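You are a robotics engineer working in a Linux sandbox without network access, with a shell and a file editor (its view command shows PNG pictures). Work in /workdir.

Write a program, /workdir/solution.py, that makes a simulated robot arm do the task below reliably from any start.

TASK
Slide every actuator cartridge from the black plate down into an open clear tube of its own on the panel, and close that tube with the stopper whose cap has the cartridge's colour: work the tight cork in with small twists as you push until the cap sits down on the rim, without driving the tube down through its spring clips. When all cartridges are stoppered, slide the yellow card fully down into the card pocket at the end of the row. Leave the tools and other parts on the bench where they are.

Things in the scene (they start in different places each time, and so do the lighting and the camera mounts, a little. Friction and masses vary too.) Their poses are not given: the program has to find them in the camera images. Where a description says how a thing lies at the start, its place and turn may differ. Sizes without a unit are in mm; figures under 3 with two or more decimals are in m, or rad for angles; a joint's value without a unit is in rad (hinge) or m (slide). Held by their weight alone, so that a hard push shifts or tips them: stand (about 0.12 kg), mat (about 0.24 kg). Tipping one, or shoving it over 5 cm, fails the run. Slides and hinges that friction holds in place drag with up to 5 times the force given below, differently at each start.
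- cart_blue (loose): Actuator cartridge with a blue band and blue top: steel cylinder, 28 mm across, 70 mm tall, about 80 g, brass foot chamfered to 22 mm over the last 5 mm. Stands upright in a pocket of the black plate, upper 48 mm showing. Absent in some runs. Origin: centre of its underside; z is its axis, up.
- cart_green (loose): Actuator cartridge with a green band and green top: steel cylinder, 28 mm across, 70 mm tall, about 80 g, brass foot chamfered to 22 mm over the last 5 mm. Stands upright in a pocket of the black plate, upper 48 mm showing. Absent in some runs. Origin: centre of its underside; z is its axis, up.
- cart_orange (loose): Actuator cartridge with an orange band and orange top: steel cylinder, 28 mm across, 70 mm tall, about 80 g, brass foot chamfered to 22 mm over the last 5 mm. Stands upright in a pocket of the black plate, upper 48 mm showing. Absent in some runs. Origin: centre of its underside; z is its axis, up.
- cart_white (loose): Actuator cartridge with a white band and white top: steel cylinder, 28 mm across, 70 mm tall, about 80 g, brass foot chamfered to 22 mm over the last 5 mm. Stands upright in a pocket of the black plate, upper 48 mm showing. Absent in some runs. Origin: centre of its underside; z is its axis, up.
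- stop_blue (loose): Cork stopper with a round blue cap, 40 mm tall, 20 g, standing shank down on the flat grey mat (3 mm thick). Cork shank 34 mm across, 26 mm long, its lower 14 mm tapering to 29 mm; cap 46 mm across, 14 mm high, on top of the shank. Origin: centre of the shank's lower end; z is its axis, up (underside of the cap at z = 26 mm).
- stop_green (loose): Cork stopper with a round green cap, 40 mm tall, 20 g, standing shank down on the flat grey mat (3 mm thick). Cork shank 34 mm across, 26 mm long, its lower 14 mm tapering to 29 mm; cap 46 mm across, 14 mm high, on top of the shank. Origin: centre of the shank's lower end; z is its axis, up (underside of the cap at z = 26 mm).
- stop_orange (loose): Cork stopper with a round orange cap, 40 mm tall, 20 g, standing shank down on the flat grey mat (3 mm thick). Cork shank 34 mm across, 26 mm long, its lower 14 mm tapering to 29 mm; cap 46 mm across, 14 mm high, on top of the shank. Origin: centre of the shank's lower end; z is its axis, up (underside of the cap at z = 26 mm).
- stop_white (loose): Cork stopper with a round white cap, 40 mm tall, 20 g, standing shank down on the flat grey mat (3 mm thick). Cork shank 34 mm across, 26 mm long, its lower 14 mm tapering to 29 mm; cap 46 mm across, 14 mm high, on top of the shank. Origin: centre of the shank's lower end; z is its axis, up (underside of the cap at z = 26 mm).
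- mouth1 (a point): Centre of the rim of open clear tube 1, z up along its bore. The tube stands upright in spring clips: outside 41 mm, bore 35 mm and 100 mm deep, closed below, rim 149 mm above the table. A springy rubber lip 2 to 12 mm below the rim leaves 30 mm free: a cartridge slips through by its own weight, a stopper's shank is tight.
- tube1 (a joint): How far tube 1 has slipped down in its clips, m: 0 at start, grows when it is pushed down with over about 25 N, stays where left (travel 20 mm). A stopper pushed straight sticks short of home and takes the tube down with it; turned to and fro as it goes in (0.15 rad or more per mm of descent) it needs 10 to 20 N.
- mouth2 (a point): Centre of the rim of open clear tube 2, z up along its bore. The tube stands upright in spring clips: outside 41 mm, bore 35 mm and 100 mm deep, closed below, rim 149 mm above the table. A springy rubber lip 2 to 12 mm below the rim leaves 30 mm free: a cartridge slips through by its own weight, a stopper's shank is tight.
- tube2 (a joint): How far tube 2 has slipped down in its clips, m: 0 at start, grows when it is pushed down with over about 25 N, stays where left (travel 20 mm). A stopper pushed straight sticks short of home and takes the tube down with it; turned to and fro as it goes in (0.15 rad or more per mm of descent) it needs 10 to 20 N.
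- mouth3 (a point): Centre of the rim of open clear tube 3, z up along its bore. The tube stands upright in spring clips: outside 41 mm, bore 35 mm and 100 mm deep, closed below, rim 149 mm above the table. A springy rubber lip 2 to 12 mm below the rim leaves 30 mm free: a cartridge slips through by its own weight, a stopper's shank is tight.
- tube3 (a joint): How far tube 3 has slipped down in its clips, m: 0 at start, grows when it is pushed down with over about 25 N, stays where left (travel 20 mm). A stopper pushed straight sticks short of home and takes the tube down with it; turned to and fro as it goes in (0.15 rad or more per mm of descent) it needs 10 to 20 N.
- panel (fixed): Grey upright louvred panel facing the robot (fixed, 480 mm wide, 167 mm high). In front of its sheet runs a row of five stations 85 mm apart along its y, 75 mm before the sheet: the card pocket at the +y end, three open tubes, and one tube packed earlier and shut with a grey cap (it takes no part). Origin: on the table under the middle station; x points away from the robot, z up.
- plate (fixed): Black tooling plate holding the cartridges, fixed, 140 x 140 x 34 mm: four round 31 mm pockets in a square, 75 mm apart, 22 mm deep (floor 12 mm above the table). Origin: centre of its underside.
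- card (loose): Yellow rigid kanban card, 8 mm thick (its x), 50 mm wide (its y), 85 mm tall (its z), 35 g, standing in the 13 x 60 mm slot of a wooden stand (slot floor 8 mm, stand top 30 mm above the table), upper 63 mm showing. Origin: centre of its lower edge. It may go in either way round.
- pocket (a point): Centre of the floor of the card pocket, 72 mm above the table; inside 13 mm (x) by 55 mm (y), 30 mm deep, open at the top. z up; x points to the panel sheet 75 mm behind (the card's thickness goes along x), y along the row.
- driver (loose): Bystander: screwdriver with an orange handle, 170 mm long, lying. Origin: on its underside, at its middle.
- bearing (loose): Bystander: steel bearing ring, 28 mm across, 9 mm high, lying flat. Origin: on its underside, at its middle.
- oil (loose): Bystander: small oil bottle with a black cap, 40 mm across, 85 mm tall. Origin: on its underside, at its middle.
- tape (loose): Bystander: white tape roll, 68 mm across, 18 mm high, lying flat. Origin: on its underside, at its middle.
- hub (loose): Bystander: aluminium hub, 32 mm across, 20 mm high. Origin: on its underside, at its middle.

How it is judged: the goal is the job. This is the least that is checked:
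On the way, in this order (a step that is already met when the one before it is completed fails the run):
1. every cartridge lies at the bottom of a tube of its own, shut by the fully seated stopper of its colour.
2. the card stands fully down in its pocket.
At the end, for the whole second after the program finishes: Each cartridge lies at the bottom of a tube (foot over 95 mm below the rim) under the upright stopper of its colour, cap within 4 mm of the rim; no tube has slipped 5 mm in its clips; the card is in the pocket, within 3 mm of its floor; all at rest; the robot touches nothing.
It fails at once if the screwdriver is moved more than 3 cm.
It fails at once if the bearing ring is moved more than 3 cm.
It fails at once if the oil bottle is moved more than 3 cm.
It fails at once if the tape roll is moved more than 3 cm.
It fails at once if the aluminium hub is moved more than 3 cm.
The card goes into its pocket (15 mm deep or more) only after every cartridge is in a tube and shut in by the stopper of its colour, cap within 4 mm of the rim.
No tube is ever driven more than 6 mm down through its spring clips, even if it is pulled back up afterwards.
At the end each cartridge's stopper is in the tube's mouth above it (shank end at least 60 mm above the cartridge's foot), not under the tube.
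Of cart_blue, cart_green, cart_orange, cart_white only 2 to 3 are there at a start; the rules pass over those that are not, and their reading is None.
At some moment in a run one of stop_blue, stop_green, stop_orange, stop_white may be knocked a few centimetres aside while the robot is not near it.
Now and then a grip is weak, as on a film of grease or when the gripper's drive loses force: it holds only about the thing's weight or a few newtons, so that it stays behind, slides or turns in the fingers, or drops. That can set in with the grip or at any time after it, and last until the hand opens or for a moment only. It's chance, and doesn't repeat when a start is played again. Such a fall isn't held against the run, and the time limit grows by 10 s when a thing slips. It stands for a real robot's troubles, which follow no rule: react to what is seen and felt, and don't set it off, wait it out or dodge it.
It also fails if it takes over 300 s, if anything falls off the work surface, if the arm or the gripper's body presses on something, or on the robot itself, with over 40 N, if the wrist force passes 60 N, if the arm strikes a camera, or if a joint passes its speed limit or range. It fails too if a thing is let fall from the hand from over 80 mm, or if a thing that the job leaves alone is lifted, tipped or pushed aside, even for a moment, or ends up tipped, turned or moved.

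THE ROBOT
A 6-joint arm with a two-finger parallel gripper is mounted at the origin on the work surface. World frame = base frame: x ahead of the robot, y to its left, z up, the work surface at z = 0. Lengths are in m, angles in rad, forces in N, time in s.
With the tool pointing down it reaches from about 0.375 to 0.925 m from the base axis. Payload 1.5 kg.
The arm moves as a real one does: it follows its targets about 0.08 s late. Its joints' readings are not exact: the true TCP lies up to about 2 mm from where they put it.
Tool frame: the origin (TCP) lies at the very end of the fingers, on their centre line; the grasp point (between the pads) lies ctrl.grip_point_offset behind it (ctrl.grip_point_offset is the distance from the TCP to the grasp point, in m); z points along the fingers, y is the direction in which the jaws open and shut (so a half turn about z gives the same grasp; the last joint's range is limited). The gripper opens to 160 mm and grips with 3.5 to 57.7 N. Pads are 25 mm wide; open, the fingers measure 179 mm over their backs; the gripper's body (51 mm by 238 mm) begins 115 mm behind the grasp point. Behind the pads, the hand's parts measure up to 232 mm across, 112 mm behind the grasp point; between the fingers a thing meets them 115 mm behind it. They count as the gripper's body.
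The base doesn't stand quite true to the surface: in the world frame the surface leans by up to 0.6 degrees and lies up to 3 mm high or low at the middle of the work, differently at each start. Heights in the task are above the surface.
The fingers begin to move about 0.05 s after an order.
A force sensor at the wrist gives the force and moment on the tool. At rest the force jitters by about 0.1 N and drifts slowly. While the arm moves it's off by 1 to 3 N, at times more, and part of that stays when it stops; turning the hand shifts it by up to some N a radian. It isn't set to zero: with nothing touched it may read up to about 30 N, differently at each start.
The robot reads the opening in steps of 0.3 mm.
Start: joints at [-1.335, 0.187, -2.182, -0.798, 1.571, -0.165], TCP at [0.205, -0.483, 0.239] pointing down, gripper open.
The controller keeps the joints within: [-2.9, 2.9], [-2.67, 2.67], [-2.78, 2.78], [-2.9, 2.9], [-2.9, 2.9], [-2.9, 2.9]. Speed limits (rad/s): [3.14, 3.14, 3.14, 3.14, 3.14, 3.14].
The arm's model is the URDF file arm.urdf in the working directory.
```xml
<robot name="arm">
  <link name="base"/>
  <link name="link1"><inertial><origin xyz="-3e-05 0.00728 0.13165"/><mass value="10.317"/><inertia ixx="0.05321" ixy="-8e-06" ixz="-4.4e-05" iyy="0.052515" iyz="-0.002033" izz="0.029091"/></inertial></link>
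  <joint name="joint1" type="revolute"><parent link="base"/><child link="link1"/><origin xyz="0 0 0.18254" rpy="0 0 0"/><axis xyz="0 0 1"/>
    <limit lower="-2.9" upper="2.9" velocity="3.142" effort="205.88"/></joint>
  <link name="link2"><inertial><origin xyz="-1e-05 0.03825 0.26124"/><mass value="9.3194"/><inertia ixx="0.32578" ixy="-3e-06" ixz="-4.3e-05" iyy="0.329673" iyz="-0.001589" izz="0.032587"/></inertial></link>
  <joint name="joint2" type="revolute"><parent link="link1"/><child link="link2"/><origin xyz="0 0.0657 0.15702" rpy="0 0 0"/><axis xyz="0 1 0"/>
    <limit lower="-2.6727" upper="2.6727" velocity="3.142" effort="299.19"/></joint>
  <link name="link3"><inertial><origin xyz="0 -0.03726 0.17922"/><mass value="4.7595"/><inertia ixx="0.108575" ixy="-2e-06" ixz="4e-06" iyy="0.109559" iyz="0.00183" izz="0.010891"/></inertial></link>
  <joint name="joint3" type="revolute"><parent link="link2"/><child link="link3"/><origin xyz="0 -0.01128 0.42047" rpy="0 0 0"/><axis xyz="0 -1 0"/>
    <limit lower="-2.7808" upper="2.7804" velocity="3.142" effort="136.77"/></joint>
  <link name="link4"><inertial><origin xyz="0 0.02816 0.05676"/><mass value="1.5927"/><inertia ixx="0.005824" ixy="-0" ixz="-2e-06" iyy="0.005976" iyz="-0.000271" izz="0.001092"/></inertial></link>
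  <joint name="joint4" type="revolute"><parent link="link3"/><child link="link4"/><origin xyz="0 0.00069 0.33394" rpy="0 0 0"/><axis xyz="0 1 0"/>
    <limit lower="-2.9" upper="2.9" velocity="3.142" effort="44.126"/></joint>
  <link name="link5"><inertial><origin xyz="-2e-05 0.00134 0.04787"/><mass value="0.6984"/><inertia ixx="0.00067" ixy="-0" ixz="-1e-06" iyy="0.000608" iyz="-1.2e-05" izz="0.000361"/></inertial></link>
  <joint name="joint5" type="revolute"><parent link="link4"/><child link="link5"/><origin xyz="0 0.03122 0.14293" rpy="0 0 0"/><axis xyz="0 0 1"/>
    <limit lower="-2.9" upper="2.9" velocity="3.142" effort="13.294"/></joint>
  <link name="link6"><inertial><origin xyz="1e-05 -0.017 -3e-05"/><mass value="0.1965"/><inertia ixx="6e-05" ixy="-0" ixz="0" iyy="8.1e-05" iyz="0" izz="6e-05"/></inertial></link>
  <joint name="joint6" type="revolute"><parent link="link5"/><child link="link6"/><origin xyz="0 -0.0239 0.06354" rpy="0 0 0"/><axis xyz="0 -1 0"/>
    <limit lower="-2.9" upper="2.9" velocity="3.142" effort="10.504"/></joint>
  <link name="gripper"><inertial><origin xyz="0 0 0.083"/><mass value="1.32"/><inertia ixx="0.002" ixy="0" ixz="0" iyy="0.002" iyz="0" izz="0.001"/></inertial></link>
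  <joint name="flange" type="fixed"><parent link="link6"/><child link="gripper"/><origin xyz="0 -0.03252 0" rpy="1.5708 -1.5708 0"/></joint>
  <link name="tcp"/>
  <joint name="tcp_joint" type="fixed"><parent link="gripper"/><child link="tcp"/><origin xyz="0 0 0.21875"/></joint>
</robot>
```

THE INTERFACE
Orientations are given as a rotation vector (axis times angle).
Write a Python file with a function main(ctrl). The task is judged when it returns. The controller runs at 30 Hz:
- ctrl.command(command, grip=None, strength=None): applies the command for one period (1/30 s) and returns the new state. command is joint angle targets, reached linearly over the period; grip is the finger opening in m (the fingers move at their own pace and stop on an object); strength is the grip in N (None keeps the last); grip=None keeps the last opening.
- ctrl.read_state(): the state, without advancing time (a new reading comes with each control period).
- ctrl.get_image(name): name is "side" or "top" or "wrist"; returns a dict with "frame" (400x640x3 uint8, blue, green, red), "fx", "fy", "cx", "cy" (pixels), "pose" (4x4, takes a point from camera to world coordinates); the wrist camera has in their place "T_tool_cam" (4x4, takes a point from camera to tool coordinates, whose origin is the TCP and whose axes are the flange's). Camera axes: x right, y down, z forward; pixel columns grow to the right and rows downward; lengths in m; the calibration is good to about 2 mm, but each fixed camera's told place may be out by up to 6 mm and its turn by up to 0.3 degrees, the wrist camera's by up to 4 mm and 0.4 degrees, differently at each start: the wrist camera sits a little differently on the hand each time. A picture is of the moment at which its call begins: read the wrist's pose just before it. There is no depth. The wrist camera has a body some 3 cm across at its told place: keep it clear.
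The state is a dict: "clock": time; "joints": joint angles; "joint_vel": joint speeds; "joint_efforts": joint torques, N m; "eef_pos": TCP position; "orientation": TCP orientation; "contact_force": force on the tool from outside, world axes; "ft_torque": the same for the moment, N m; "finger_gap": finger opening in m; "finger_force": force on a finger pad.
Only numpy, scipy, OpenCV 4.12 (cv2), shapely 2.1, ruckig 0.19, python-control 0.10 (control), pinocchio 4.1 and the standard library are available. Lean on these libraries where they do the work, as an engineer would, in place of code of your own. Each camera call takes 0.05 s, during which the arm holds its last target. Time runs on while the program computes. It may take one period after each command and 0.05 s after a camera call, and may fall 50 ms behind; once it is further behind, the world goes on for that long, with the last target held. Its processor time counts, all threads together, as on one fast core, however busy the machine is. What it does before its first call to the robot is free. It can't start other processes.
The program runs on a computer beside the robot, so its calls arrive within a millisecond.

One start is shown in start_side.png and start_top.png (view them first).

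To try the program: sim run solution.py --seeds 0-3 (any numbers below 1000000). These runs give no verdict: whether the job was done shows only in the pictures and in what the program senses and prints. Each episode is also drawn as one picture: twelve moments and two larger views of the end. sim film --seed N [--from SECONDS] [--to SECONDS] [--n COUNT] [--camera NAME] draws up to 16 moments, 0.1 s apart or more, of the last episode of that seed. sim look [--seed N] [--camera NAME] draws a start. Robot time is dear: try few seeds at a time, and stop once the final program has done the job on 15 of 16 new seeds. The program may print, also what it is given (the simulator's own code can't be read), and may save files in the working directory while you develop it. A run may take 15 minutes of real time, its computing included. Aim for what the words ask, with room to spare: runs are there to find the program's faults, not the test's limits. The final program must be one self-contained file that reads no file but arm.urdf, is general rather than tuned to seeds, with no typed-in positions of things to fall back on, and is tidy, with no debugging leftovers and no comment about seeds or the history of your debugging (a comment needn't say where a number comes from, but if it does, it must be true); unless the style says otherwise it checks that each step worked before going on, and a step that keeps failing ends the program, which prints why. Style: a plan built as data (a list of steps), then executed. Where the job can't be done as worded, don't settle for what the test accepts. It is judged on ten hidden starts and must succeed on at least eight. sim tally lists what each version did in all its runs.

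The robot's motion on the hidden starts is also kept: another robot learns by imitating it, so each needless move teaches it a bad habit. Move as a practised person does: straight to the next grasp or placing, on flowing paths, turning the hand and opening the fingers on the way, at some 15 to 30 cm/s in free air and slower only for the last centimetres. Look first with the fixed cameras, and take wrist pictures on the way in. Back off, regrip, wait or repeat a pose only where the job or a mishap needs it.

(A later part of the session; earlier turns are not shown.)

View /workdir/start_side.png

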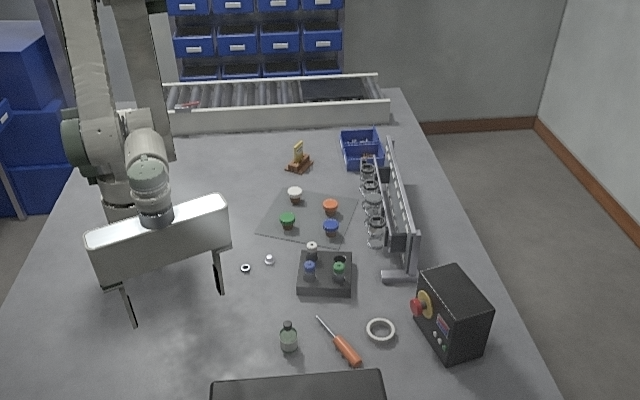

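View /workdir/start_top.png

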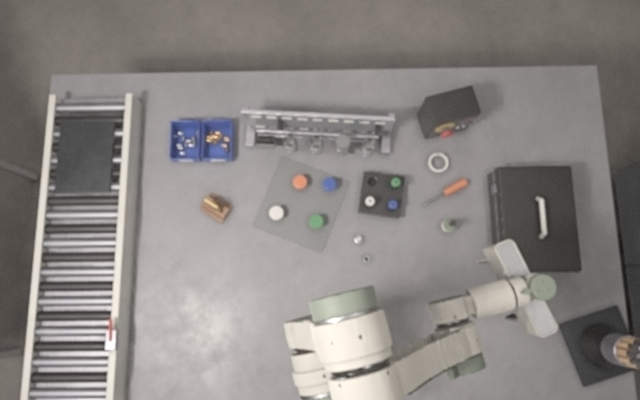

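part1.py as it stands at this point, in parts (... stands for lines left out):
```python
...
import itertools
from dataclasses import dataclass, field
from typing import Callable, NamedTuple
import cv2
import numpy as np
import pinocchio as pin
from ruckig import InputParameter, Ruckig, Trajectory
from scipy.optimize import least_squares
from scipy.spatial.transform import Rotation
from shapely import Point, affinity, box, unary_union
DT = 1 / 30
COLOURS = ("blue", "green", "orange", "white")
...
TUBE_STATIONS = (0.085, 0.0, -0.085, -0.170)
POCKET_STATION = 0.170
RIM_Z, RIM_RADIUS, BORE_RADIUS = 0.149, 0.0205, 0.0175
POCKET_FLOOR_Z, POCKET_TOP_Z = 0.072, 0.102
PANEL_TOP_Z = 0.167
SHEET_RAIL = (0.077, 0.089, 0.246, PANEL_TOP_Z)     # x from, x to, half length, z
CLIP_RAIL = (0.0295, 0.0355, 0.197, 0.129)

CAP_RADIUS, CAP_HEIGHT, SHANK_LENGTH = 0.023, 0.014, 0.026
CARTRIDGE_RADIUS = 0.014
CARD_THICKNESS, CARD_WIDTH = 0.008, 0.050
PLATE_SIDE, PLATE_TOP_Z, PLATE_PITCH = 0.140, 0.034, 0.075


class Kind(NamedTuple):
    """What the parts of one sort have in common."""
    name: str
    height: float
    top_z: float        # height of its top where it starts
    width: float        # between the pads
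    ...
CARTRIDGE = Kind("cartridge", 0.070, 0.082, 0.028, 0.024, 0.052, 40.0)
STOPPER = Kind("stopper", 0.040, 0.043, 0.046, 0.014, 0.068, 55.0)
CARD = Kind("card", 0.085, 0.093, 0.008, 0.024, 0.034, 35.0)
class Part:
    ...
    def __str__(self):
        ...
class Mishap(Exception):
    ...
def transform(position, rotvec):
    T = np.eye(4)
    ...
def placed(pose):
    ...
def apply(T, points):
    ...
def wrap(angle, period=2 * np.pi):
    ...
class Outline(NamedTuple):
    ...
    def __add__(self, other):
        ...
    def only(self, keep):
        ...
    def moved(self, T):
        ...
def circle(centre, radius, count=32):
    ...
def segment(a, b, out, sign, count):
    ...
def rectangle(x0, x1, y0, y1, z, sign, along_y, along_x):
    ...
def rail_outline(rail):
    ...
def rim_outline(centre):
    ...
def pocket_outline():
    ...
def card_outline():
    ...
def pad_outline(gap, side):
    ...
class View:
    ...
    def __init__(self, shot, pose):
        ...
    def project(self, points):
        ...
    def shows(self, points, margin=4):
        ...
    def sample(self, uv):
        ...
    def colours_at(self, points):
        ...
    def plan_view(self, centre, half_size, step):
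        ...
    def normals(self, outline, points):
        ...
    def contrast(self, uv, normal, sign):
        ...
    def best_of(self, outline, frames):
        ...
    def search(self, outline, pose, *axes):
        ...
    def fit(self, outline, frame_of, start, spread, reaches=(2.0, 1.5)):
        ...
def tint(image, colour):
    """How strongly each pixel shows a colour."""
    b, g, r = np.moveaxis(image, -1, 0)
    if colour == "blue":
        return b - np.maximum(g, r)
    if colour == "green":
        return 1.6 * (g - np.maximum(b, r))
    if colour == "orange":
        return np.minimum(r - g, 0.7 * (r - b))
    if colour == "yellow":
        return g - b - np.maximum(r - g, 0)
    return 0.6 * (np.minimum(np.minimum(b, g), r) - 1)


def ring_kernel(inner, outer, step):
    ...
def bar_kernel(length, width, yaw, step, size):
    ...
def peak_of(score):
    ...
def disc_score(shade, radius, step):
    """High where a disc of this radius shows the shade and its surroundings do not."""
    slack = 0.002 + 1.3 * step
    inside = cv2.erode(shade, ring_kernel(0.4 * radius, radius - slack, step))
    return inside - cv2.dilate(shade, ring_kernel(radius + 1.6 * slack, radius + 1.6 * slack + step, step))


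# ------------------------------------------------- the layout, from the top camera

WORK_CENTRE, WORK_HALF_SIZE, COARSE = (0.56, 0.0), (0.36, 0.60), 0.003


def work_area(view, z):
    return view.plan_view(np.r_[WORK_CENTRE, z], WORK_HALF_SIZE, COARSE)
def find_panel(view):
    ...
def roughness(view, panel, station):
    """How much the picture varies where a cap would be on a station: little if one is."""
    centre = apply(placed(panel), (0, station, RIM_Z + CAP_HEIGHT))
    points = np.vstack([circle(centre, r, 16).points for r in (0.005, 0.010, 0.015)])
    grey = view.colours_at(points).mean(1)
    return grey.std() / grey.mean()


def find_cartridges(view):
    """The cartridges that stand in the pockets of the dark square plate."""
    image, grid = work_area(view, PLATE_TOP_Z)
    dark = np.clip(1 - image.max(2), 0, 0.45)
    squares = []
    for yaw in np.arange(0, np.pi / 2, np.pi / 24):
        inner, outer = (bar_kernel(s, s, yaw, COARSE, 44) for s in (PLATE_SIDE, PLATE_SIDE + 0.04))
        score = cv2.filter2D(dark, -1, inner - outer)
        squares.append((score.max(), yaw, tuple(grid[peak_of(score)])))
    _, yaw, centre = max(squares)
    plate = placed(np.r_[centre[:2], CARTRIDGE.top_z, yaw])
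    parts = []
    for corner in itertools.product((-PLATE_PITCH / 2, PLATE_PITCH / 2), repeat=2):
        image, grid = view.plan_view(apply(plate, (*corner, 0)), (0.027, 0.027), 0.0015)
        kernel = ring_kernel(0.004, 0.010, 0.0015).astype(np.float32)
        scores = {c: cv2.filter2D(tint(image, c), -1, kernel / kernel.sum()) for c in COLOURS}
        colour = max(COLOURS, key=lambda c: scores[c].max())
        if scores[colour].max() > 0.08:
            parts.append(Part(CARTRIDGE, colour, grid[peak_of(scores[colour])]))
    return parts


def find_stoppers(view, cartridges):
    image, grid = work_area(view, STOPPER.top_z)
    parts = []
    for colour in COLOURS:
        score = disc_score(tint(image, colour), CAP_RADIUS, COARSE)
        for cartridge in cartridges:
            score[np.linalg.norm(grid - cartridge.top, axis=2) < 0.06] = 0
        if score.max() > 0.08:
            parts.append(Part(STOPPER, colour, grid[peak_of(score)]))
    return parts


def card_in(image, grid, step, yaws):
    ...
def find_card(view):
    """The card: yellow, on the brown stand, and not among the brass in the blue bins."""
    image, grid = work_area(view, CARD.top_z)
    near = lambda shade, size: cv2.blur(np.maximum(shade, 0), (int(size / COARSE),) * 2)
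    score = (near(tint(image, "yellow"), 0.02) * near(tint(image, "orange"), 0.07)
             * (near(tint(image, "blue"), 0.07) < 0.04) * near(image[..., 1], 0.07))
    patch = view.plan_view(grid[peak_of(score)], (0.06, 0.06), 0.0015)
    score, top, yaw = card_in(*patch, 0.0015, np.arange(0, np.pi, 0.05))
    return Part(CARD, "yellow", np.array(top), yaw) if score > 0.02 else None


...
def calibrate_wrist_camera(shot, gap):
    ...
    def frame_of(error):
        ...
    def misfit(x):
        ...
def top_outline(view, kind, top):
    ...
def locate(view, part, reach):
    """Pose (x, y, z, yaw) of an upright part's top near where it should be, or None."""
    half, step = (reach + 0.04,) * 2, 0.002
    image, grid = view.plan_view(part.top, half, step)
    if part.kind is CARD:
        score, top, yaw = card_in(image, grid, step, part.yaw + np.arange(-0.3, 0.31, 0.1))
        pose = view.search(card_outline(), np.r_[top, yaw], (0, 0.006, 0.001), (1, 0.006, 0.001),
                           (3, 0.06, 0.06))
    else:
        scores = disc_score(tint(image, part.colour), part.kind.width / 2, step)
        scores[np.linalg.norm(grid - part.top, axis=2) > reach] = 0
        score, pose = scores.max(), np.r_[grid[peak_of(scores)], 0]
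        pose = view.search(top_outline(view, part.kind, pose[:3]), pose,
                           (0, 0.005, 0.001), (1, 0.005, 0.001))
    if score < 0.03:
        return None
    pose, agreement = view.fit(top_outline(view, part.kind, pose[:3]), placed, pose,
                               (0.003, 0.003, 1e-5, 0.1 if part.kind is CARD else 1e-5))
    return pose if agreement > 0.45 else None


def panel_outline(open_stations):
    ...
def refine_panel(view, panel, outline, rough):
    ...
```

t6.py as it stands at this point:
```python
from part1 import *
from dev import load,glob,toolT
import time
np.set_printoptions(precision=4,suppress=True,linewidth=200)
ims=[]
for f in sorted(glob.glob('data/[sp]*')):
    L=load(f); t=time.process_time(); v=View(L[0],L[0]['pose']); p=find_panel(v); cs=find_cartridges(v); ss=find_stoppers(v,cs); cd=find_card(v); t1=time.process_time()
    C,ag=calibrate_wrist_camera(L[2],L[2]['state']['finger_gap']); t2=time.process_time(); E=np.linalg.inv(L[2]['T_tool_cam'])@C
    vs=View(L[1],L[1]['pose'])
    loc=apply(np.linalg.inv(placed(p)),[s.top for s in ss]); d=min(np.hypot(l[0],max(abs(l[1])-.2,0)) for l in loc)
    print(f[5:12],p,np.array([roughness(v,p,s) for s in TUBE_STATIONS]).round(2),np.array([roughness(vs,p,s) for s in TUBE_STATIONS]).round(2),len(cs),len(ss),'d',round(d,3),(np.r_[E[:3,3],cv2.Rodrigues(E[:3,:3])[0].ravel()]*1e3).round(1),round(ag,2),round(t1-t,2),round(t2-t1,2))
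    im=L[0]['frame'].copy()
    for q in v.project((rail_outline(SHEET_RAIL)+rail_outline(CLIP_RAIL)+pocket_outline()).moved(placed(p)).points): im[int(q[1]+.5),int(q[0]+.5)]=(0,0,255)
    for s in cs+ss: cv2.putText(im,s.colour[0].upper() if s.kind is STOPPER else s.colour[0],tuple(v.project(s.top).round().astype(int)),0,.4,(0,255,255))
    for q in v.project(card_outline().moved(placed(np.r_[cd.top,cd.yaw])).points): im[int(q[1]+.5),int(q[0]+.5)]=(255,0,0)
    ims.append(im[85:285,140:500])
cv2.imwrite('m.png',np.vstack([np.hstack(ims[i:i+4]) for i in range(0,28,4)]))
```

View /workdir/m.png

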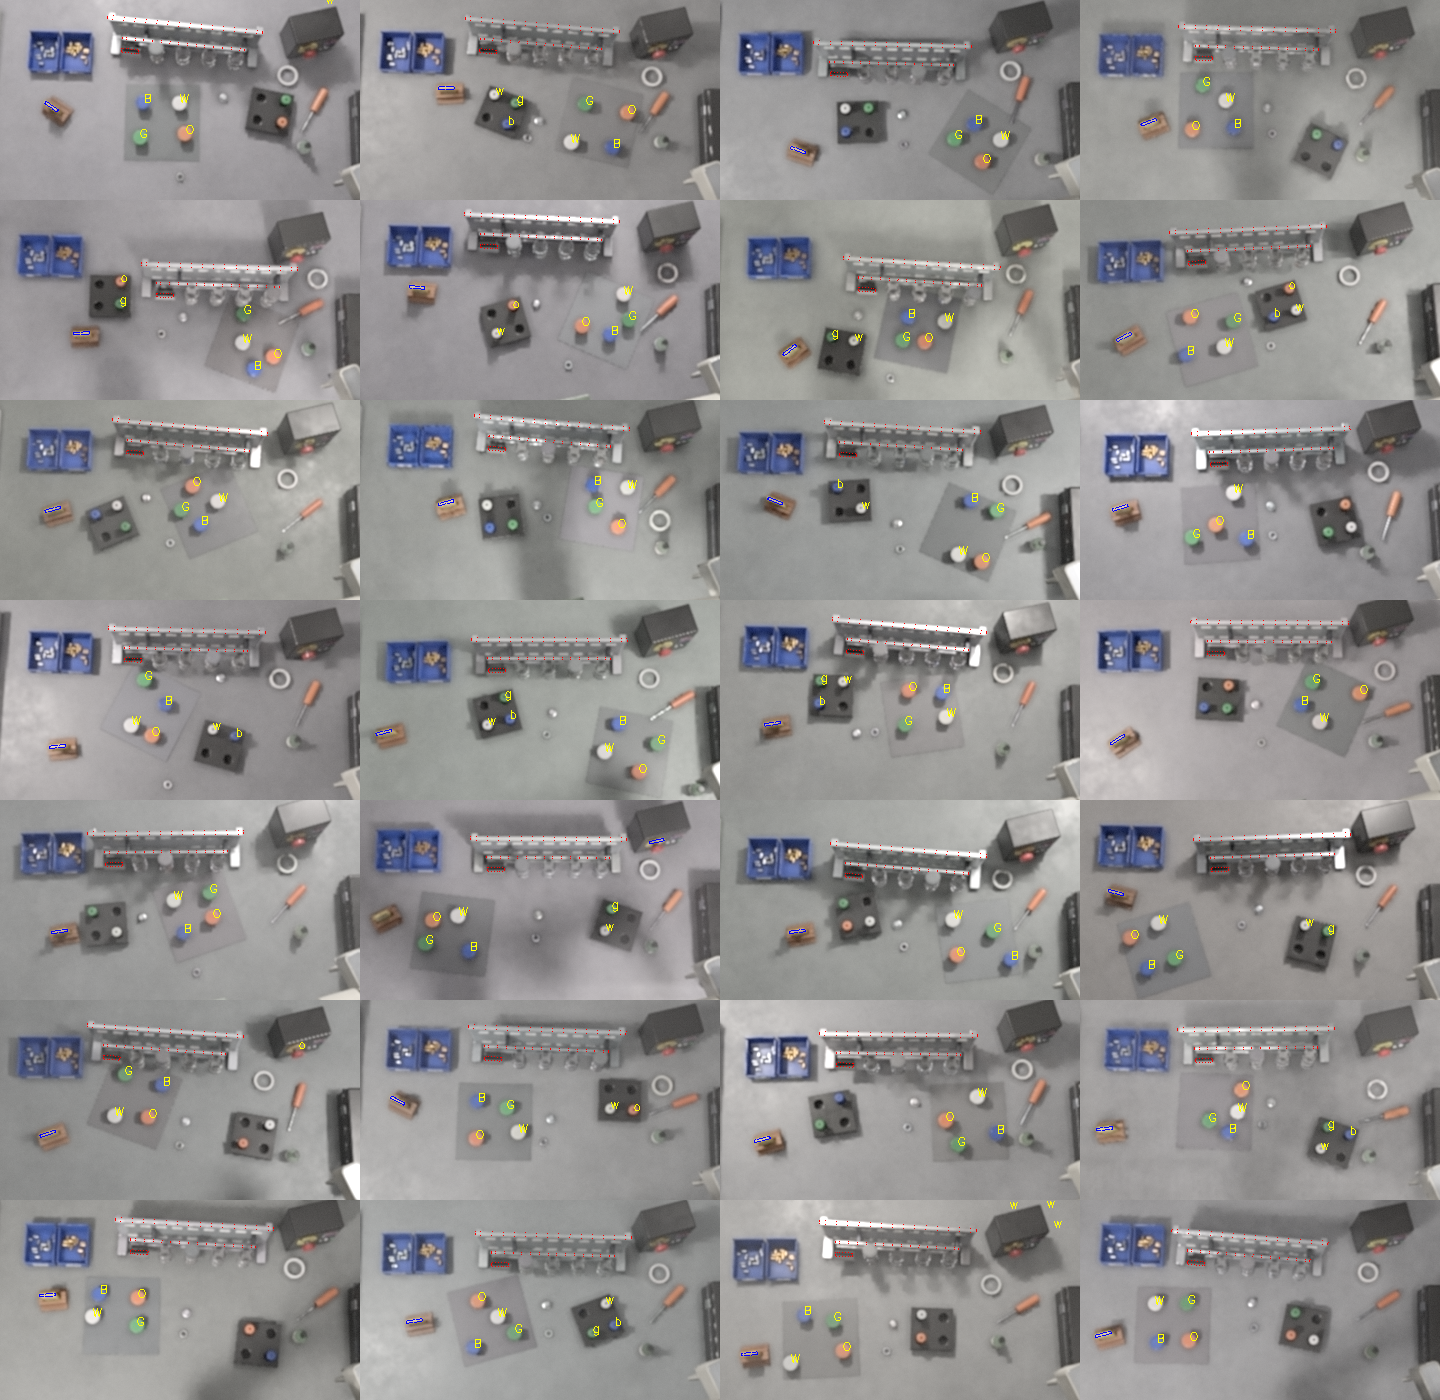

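```bash
cd /workdir; python3 - <<'E'
s=open('part1.py').read()
a=s.index('def find_cartridges'); b=s.index('def find_stoppers')
s=s[:a]+'''def cartridges_on(view, plate):
    """(score, part) for the likeliest cartridge in each pocket of a plate, best first."""
    found = []
    for corner in itertools.product((-PLATE_PITCH / 2, PLATE_PITCH / 2), repeat=2):
        centre = apply(placed(plate), (*corner, 0))
        image, grid = view.plan_view(centre, (0.04, 0.04), 0.002)
        pocket = np.linalg.norm(grid - centre, axis=2) < 0.016
        scores = {c: pocket * blob_score(np.maximum(tint(image, c), -0.05), CARTRIDGE_RADIUS, 0.002)
                  for c in COLOURS}
        colour = max(COLOURS, key=lambda c: scores[c].max() * (0.6 if c == "white" else 1))
        found.append((scores[colour].max(), Part(CARTRIDGE, colour, grid[peak_of(scores[colour])])))
    return sorted(found, key=lambda pair: -pair[0])


def find_cartridges(view):
    """The cartridges: of the dark squares in sight, the plate is the one that holds some."""
    image, grid = work_area(view, PLATE_TOP_Z)
    dark = np.clip(1 - image.max(2), 0, 0.35)
    yaws = np.arange(0, np.pi / 2, np.pi / 24)
    squares = np.array([cv2.filter2D(dark, -1, bar_kernel(PLATE_SIDE, PLATE_SIDE, yaw, COARSE, 44)
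                                     - bar_kernel(PLATE_SIDE + 0.04, PLATE_SIDE + 0.04, yaw, COARSE, 44))
                        for yaw in yaws])
    plates = []
    for _ in range(4):
        turn, *cell = peak_of(squares)
        centre = grid[tuple(cell)]
        plates.append(cartridges_on(view, np.r_[centre[:2], CARTRIDGE.top_z, yaws[turn]]))
        squares[:, np.linalg.norm(grid - centre, axis=2) < PLATE_SIDE] = 0
    best = max(plates, key=lambda found: found[1][0])
    return [part for score, part in best if score > 0.07]


def find_bottle(view):
    """Where the oil bottle stands: a black cap on a pale green body."""
    image, grid = work_area(view, BOTTLE_HEIGHT)
    cap = np.maximum(blob_score(-image.max(2), 0.010, COARSE), 0)
    green = tint(image, "green")
    body = cv2.blur(np.clip(green, 0, 0.08), (13, 13)) * (cv2.dilate(green, np.ones((13, 13))) < 0.25)
    return grid[peak_of(cap * body)]


'''+s[b:]
s=s.replace('''# ------------------------------------------------- the layout''','''def blob_score(shade, radius, step):
    """Like disc_score, but on averages, so that a partly hidden disc still counts."""
    outer = ring_kernel(1.15 * radius, 1.5 * radius, step).astype(np.float32)
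    inner = ring_kernel(0.3 * radius, 0.85 * radius, step).astype(np.float32)
    return cv2.filter2D(shade, -1, inner / inner.sum()) - cv2.filter2D(shade, -1, outer / outer.sum())


# ------------------------------------------------- the layout''')
s=s.replace('''    if colour == "yellow":''','''    if colour == "brown":
        return np.minimum(r - g, g - b)
    if colour == "yellow":''')
s=s.replace('near(tint(image, "orange"), 0.07)','near(tint(image, "brown"), 0.07) ** 2')
s=s.replace("scores = disc_score(tint(image, part.colour), part","scores = blob_score(tint(image, part.colour), part")
s=s.replace("0.140, 0.034, 0.075\n","0.140, 0.034, 0.075\nBOTTLE_RADIUS, BOTTLE_HEIGHT = 0.020, 0.085\n")
open('part1.py','w').write(s)
s=open('t6.py').read()
s=s.replace("    ims.append","    cv2.circle(im,tuple(v.project(find_bottle(v)).round().astype(int)),8,(0,0,255))\n    ims.append").replace("print(f[5:12]","0 and print(f[5:12]")
open('t6.py','w').write(s)
E
sed -i 's/^    return \[part for score, part in best/    print(np.array([[s for s,_ in p] for p in plates]).round(2).tolist())\n&/' part1.py; python3 t6.py | python3 -c "
import sys,re
for l in sys.stdin: print([[round(x,2) for x in r] for r in eval(l)])"; sed -i '/print(np.array(\[\[s for/d' part1.py
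```

View /workdir/m.png

```text
[[0.01, 0.0, 0.0, 0.0], [0.01, 0.01, 0.01, 0.01], [0.09, 0.06, 0.0, 0.0], [0.05, 0.02, 0.02, 0.0]]
[[0.04, 0.01, 0.01, 0.01], [0.01, 0.01, 0.01, 0.01], [0.05, 0.04, 0.0, 0.0], [0.11, 0.0, 0.0, 0.0]]
[[0.03, 0.01, 0.01, 0.0], [0.01, 0.0, 0.0, 0.0], [0.01, 0.0, 0.0, 0.0], [0.09, 0.01, 0.0, 0.0]]
[[0.19, 0.19, 0.01, 0.0], [0.01, 0.0, 0.0, 0.0], [0.01, 0.0, 0.0, 0.0], [0.01, 0.0, 0.0, 0.0]]
[[0.01, 0.0, 0.0, 0.0], [0.01, 0.01, 0.01, 0.0], [0.13, 0.1, 0.01, 0.0], [0.02, 0.01, 0.01, 0.0]]
[[0.04, 0.02, 0.0, 0.0], [0.01, 0.0, 0.0, 0.0], [0.01, 0.0, 0.0, 0.0], [0.05, 0.01, 0.0, 0.0]]
[[0.22, 0.14, 0.01, 0.0], [0.01, 0.01, 0.0, 0.0], [0.01, 0.0, 0.0, 0.0], [0.01, 0.01, 0.0, 0.0]]
[[0.05, 0.05, 0.03, 0.01], [0.01, 0.01, 0.0, 0.0], [0.01, 0.01, 0.01, 0.01], [0.01, 0.01, 0.01, 0.01]]
[[0.02, 0.01, 0.01, 0.0], [0.25, 0.04, 0.01, 0.0], [0.32, 0.2, 0.14, 0.01], [0.19, 0.01, 0.01, 0.0]]
[[0.01, 0.0, 0.0, 0.0], [0.4, 0.26, 0.24, 0.01], [0.01, 0.0, 0.0, 0.0], [0.11, 0.0, 0.0, 0.0]]
[[0.31, 0.2, 0.01, 0.01], [0.07, 0.01, 0.01, 0.0], [0.01, 0.01, 0.01, 0.01], [0.07, 0.04, 0.01, 0.01]]
[[0.01, 0.01, 0.0, 0.0], [0.03, 0.01, 0.01, 0.01], [0.01, 0.01, 0.01, 0.01], [0.03, 0.02, 0.01, 0.0]]
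[[0.35, 0.18, 0.01, 0.01], [0.01, 0.01, 0.01, 0.01], [0.04, 0.03, 0.0, 0.0], [0.04, 0.01, 0.01, 0.0]]
[[0.36, 0.23, 0.17, 0.01], [0.01, 0.01, 0.01, 0.0], [0.02, 0.01, 0.01, 0.01], [0.05, 0.05, 0.0, 0.0]]
[[0.08, 0.06, 0.04, 0.0], [0.01, 0.01, 0.0, 0.0], [0.02, 0.02, 0.01, 0.01], [0.05, 0.04, 0.03, 0.0]]
[[0.2, 0.2, 0.2, 0.0], [0.01, 0.01, 0.0, 0.0], [0.01, 0.01, 0.01, 0.0], [0.01, 0.01, 0.01, 0.0]]
[[0.01, 0.0, 0.0, 0.0], [0.33, 0.15, 0.0, 0.0], [0.08, 0.04, 0.0, 0.0], [0.03, 0.01, 0.01, 0.0]]
[[0.28, 0.21, 0.0, 0.0], [0.05, 0.0, 0.0, 0.0], [0.01, 0.0, 0.0, 0.0], [0.02, 0.0, 0.0, 0.0]]
[[0.01, 0.01, 0.01, 0.01], [0.01, 0.01, 0.0, 0.0], [0.01, 0.01, 0.01, 0.01], [0.01, 0.01, 0.0, 0.0]]
[[0.09, 0.07, 0.0, 0.0], [0.01, 0.0, 0.0, 0.0], [0.07, 0.03, 0.03, 0.01], [0.02, 0.01, 0.01, 0.01]]
[[0.01, 0.01, 0.01, 0.01], [0.02, 0.01, 0.0, 0.0], [0.37, 0.2, 0.01, 0.01], [0.06, 0.06, 0.05, 0.01]]
[[0.31, 0.2, 0.0, 0.0], [0.0, 0.0, 0.0, 0.0], [0.01, 0.01, 0.0, 0.0], [0.01, 0.01, 0.0, 0.0]]
[[0.15, 0.13, 0.0, 0.0], [0.01, 0.0, 0.0, 0.0], [0.01, 0.01, 0.01, 0.01], [0.05, 0.01, 0.01, 0.0]]
[[0.26, 0.17, 0.16, 0.0], [0.01, 0.01, 0.0, 0.0], [0.01, 0.0, 0.0, 0.0], [0.0, 0.0, 0.0, 0.0]]
[[0.01, 0.0, 0.0, 0.0], [0.0, 0.0, 0.0, 0.0], [0.22, 0.18, 0.0, 0.0], [0.0, 0.0, 0.0, 0.0]]
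[[0.33, 0.18, 0.18, 0.01], [0.01, 0.0, 0.0, 0.0], [0.01, 0.01, 0.0, 0.0], [0.03, 0.01, 0.01, 0.0]]
[[0.3, 0.19, 0.0, 0.0], [0.01, 0.0, 0.0, 0.0], [0.01, 0.01, 0.01, 0.01], [0.03, 0.01, 0.01, 0.0]]
[[0.01, 0.01, 0.0, 0.0], [0.41, 0.21, 0.18, 0.01], [0.01, 0.01, 0.0, 0.0], [0.01, 0.0, 0.0, 0.0]]
```

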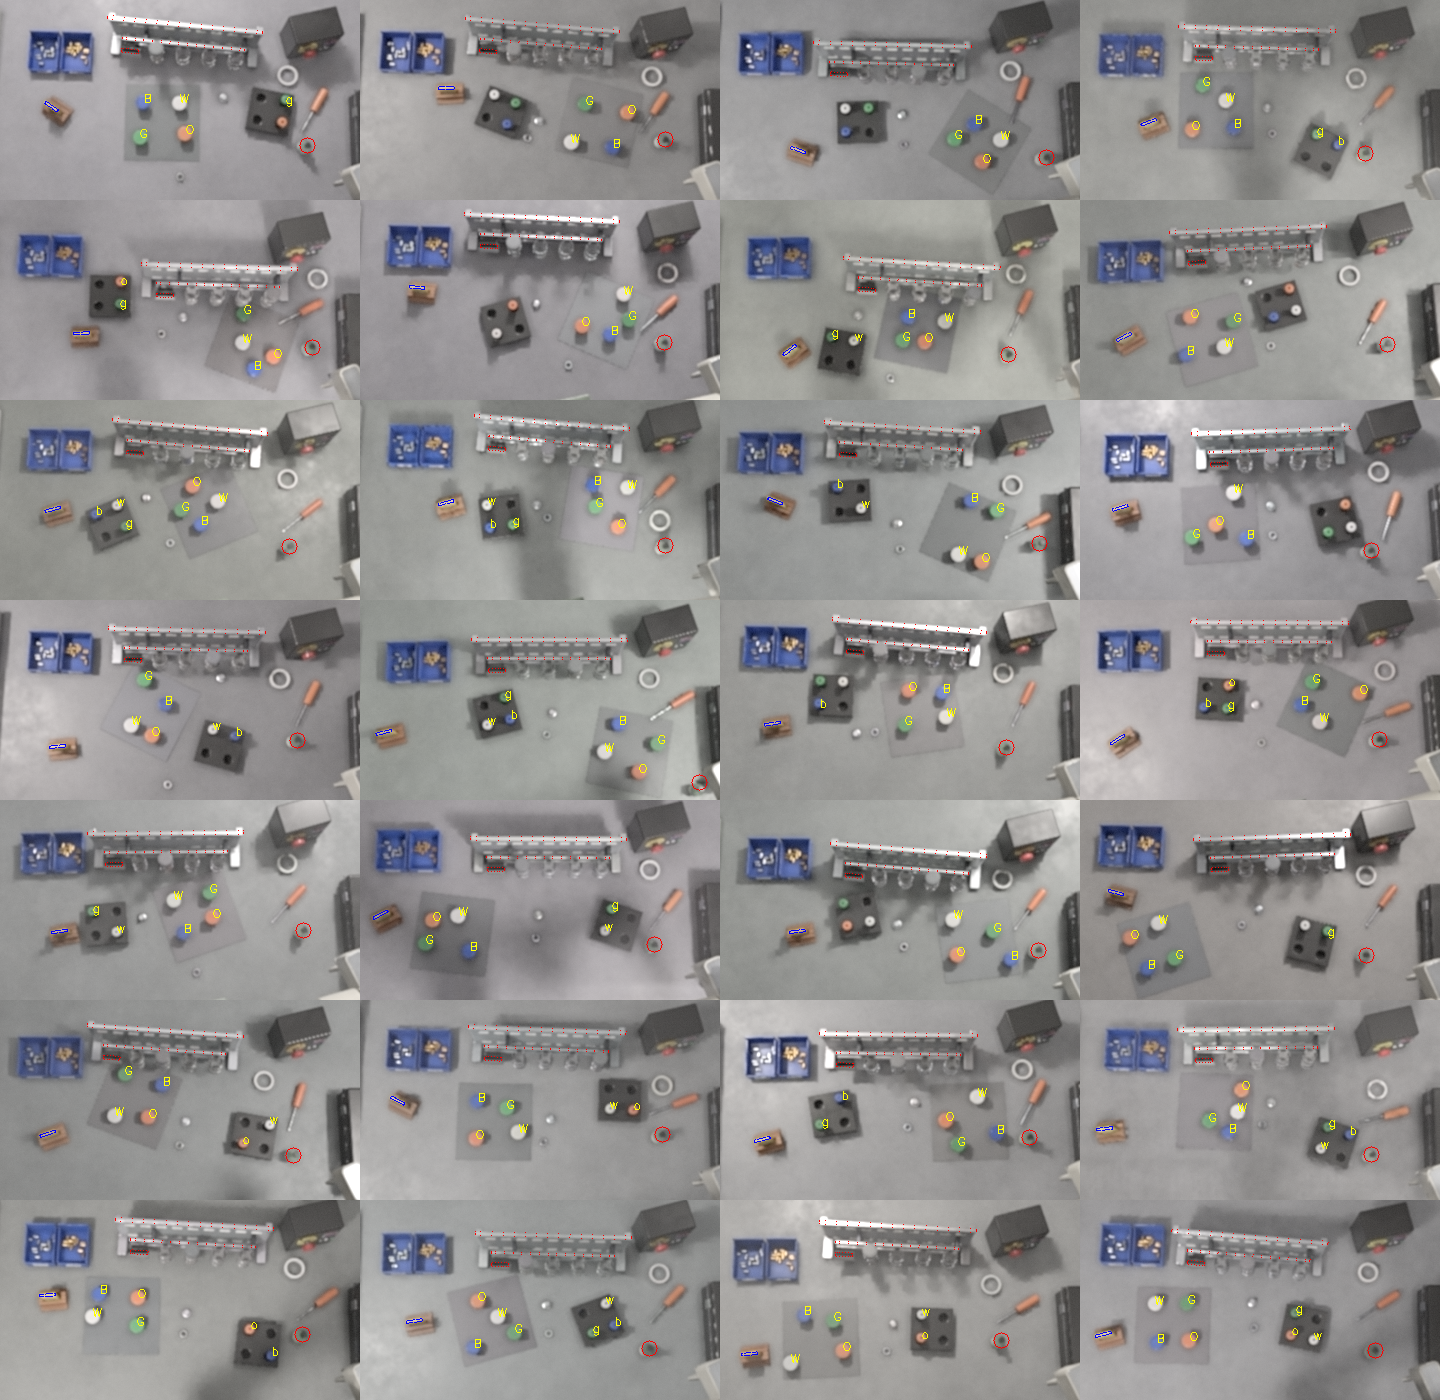

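```bash
cd /workdir; python3 - <<'E'
s=open('part1.py').read()
s=s.replace('''    dark = np.clip(1 - image.max(2), 0, 0.35)
''','''    dark = cv2.morphologyEx(np.clip(1 - image.min(2), 0.1, 0.5), cv2.MORPH_CLOSE,
                            ring_kernel(0, 0.018, COARSE))      # closing wipes out the cartridges
''').replace("axis=2) < 0.016","axis=2) < 0.025").replace("(0.04, 0.04), 0.002)","(0.05, 0.05), 0.002)").replace("for _ in range(4):\n        turn","for _ in range(6):\n        turn")
open('part1.py','w').write(s)
E
sed -i 's/^    return \[part for score, part in best/    print(np.array([[s for s,_ in p] for p in plates]).round(2).tolist())\n&/' part1.py; python3 t6.py | python3 -c "
import sys,re
for l in sys.stdin: print([[round(x,2) for x in r] for r in eval(l)])"; sed -i '/print(np.array(\[\[s for/d' part1.py
```

View /workdir/m.png

```text
[[0.21, 0.19, 0.01, 0.0], [0.12, 0.08, 0.07, 0.07], [0.03, 0.01, 0.01, 0.01], [0.01, 0.0, 0.0, 0.0], [0.13, 0.08, 0.02, 0.0], [0.28, 0.16, 0.08, 0.02]]
[[0.41, 0.23, 0.2, 0.0], [0.1, 0.1, 0.08, 0.08], [0.05, 0.04, 0.0, 0.0], [0.12, 0.01, 0.01, 0.0], [0.11, 0.01, 0.01, 0.0], [0.12, 0.08, 0.07, 0.06]]
[[0.12, 0.11, 0.1, 0.08], [0.44, 0.25, 0.24, 0.0], [0.01, 0.01, 0.01, 0.01], [0.01, 0.0, 0.0, 0.0], [0.12, 0.01, 0.0, 0.0], [0.14, 0.08, 0.05, 0.05]]
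[[0.1, 0.1, 0.08, 0.06], [0.01, 0.01, 0.0, 0.0], [0.01, 0.01, 0.0, 0.0], [0.19, 0.19, 0.01, 0.0], [0.1, 0.02, 0.0, 0.0], [0.1, 0.09, 0.06, 0.03]]
[[0.2, 0.16, 0.01, 0.01], [0.12, 0.1, 0.08, 0.08], [0.01, 0.0, 0.0, 0.0], [0.01, 0.01, 0.0, 0.0], [0.03, 0.01, 0.0, 0.0], [0.15, 0.14, 0.1, 0.06]]
[[0.32, 0.2, 0.01, 0.0], [0.12, 0.08, 0.08, 0.08], [0.06, 0.02, 0.01, 0.01], [0.12, 0.11, 0.07, 0.01], [0.05, 0.01, 0.0, 0.0], [0.15, 0.12, 0.05, 0.01]]
[[0.22, 0.14, 0.01, 0.0], [0.11, 0.1, 0.09, 0.07], [0.01, 0.0, 0.0, 0.0], [0.04, 0.03, 0.01, 0.0], [0.11, 0.01, 0.0, 0.0], [0.1, 0.1, 0.08, 0.01]]
[[0.12, 0.1, 0.05, 0.05], [0.37, 0.21, 0.2, 0.01], [0.06, 0.05, 0.03, 0.01], [0.01, 0.01, 0.0, 0.0], [0.1, 0.05, 0.05, 0.01], [0.15, 0.09, 0.07, 0.01]]
[[0.04, 0.01, 0.01, 0.0], [0.32, 0.2, 0.14, 0.01], [0.13, 0.09, 0.08, 0.07], [0.06, 0.04, 0.04, 0.01], [0.19, 0.06, 0.02, 0.01], [0.18, 0.16, 0.12, 0.03]]
[[0.13, 0.1, 0.09, 0.08], [0.4, 0.26, 0.24, 0.01], [0.01, 0.01, 0.0, 0.0], [0.01, 0.01, 0.0, 0.0], [0.12, 0.01, 0.0, 0.0], [0.15, 0.13, 0.09, 0.05]]
[[0.31, 0.19, 0.01, 0.01], [0.09, 0.09, 0.07, 0.06], [0.03, 0.01, 0.01, 0.01], [0.06, 0.06, 0.04, 0.01], [0.13, 0.09, 0.05, 0.01], [0.11, 0.09, 0.02, 0.02]]
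[[0.34, 0.21, 0.19, 0.01], [0.01, 0.01, 0.0, 0.0], [0.02, 0.01, 0.01, 0.01], [0.17, 0.13, 0.08, 0.03], [0.17, 0.11, 0.09, 0.09], [0.07, 0.05, 0.05, 0.01]]
[[0.35, 0.18, 0.01, 0.01], [0.16, 0.14, 0.08, 0.07], [0.04, 0.03, 0.0, 0.0], [0.03, 0.01, 0.01, 0.01], [0.04, 0.01, 0.01, 0.0], [0.12, 0.11, 0.09, 0.05]]
[[0.36, 0.23, 0.17, 0.01], [0.14, 0.12, 0.08, 0.06], [0.01, 0.01, 0.01, 0.01], [0.05, 0.01, 0.01, 0.0], [0.05, 0.05, 0.01, 0.01], [0.07, 0.07, 0.05, 0.03]]
[[0.32, 0.21, 0.18, 0.01], [0.13, 0.1, 0.08, 0.08], [0.01, 0.01, 0.0, 0.0], [0.04, 0.02, 0.02, 0.01], [0.15, 0.13, 0.06, 0.01], [0.16, 0.11, 0.05, 0.03]]
[[0.21, 0.2, 0.2, 0.01], [0.02, 0.01, 0.01, 0.0], [0.09, 0.08, 0.08, 0.07], [0.01, 0.01, 0.01, 0.01], [0.01, 0.01, 0.01, 0.0], [0.16, 0.02, 0.0, 0.0]]
[[0.01, 0.0, 0.0, 0.0], [0.1, 0.07, 0.06, 0.06], [0.34, 0.16, 0.01, 0.0], [0.06, 0.04, 0.03, 0.01], [0.12, 0.08, 0.05, 0.0], [0.09, 0.07, 0.05, 0.03]]
[[0.11, 0.1, 0.09, 0.06], [0.28, 0.21, 0.0, 0.0], [0.04, 0.04, 0.0, 0.0], [0.06, 0.04, 0.03, 0.02], [0.01, 0.0, 0.0, 0.0], [0.02, 0.0, 0.0, 0.0]]
[[0.01, 0.01, 0.0, 0.0], [0.1, 0.09, 0.07, 0.07], [0.33, 0.14, 0.06, 0.01], [0.32, 0.2, 0.15, 0.01], [0.3, 0.19, 0.07, 0.05], [0.05, 0.05, 0.01, 0.0]]
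[[0.38, 0.21, 0.01, 0.01], [0.01, 0.0, 0.0, 0.0], [0.13, 0.09, 0.08, 0.07], [0.18, 0.13, 0.08, 0.02], [0.06, 0.06, 0.02, 0.01], [0.21, 0.1, 0.03, 0.01]]
[[0.1, 0.08, 0.06, 0.05], [0.01, 0.01, 0.01, 0.01], [0.43, 0.2, 0.01, 0.01], [0.08, 0.08, 0.01, 0.01], [0.07, 0.06, 0.05, 0.01], [0.1, 0.09, 0.07, 0.06]]
[[0.31, 0.2, 0.0, 0.0], [0.14, 0.13, 0.08, 0.08], [0.02, 0.01, 0.0, 0.0], [0.01, 0.0, 0.0, 0.0], [0.02, 0.01, 0.01, 0.01], [0.02, 0.01, 0.0, 0.0]]
[[0.19, 0.18, 0.01, 0.0], [0.01, 0.01, 0.01, 0.01], [0.01, 0.0, 0.0, 0.0], [0.12, 0.12, 0.09, 0.08], [0.05, 0.01, 0.01, 0.0], [0.19, 0.15, 0.12, 0.05]]
[[0.26, 0.17, 0.16, 0.0], [0.1, 0.1, 0.09, 0.06], [0.01, 0.0, 0.0, 0.0], [0.03, 0.01, 0.01, 0.0], [0.01, 0.0, 0.0, 0.0], [0.11, 0.1, 0.06, 0.02]]
[[0.22, 0.18, 0.0, 0.0], [0.11, 0.1, 0.1, 0.09], [0.01, 0.0, 0.0, 0.0], [0.02, 0.01, 0.0, 0.0], [0.01, 0.0, 0.0, 0.0], [0.04, 0.01, 0.01, 0.0]]
[[0.32, 0.18, 0.18, 0.01], [0.16, 0.09, 0.08, 0.07], [0.01, 0.0, 0.0, 0.0], [0.02, 0.01, 0.01, 0.0], [0.03, 0.01, 0.01, 0.0], [0.1, 0.08, 0.06, 0.03]]
[[0.32, 0.19, 0.01, 0.01], [0.01, 0.01, 0.0, 0.0], [0.04, 0.03, 0.01, 0.01], [0.07, 0.07, 0.06, 0.05], [0.03, 0.02, 0.01, 0.0], [0.05, 0.03, 0.03, 0.02]]
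[[0.01, 0.01, 0.0, 0.0], [0.01, 0.01, 0.0, 0.0], [0.17, 0.15, 0.09, 0.09], [0.41, 0.21, 0.18, 0.01], [0.01, 0.01, 0.0, 0.0], [0.11, 0.1, 0.07, 0.05]]
```

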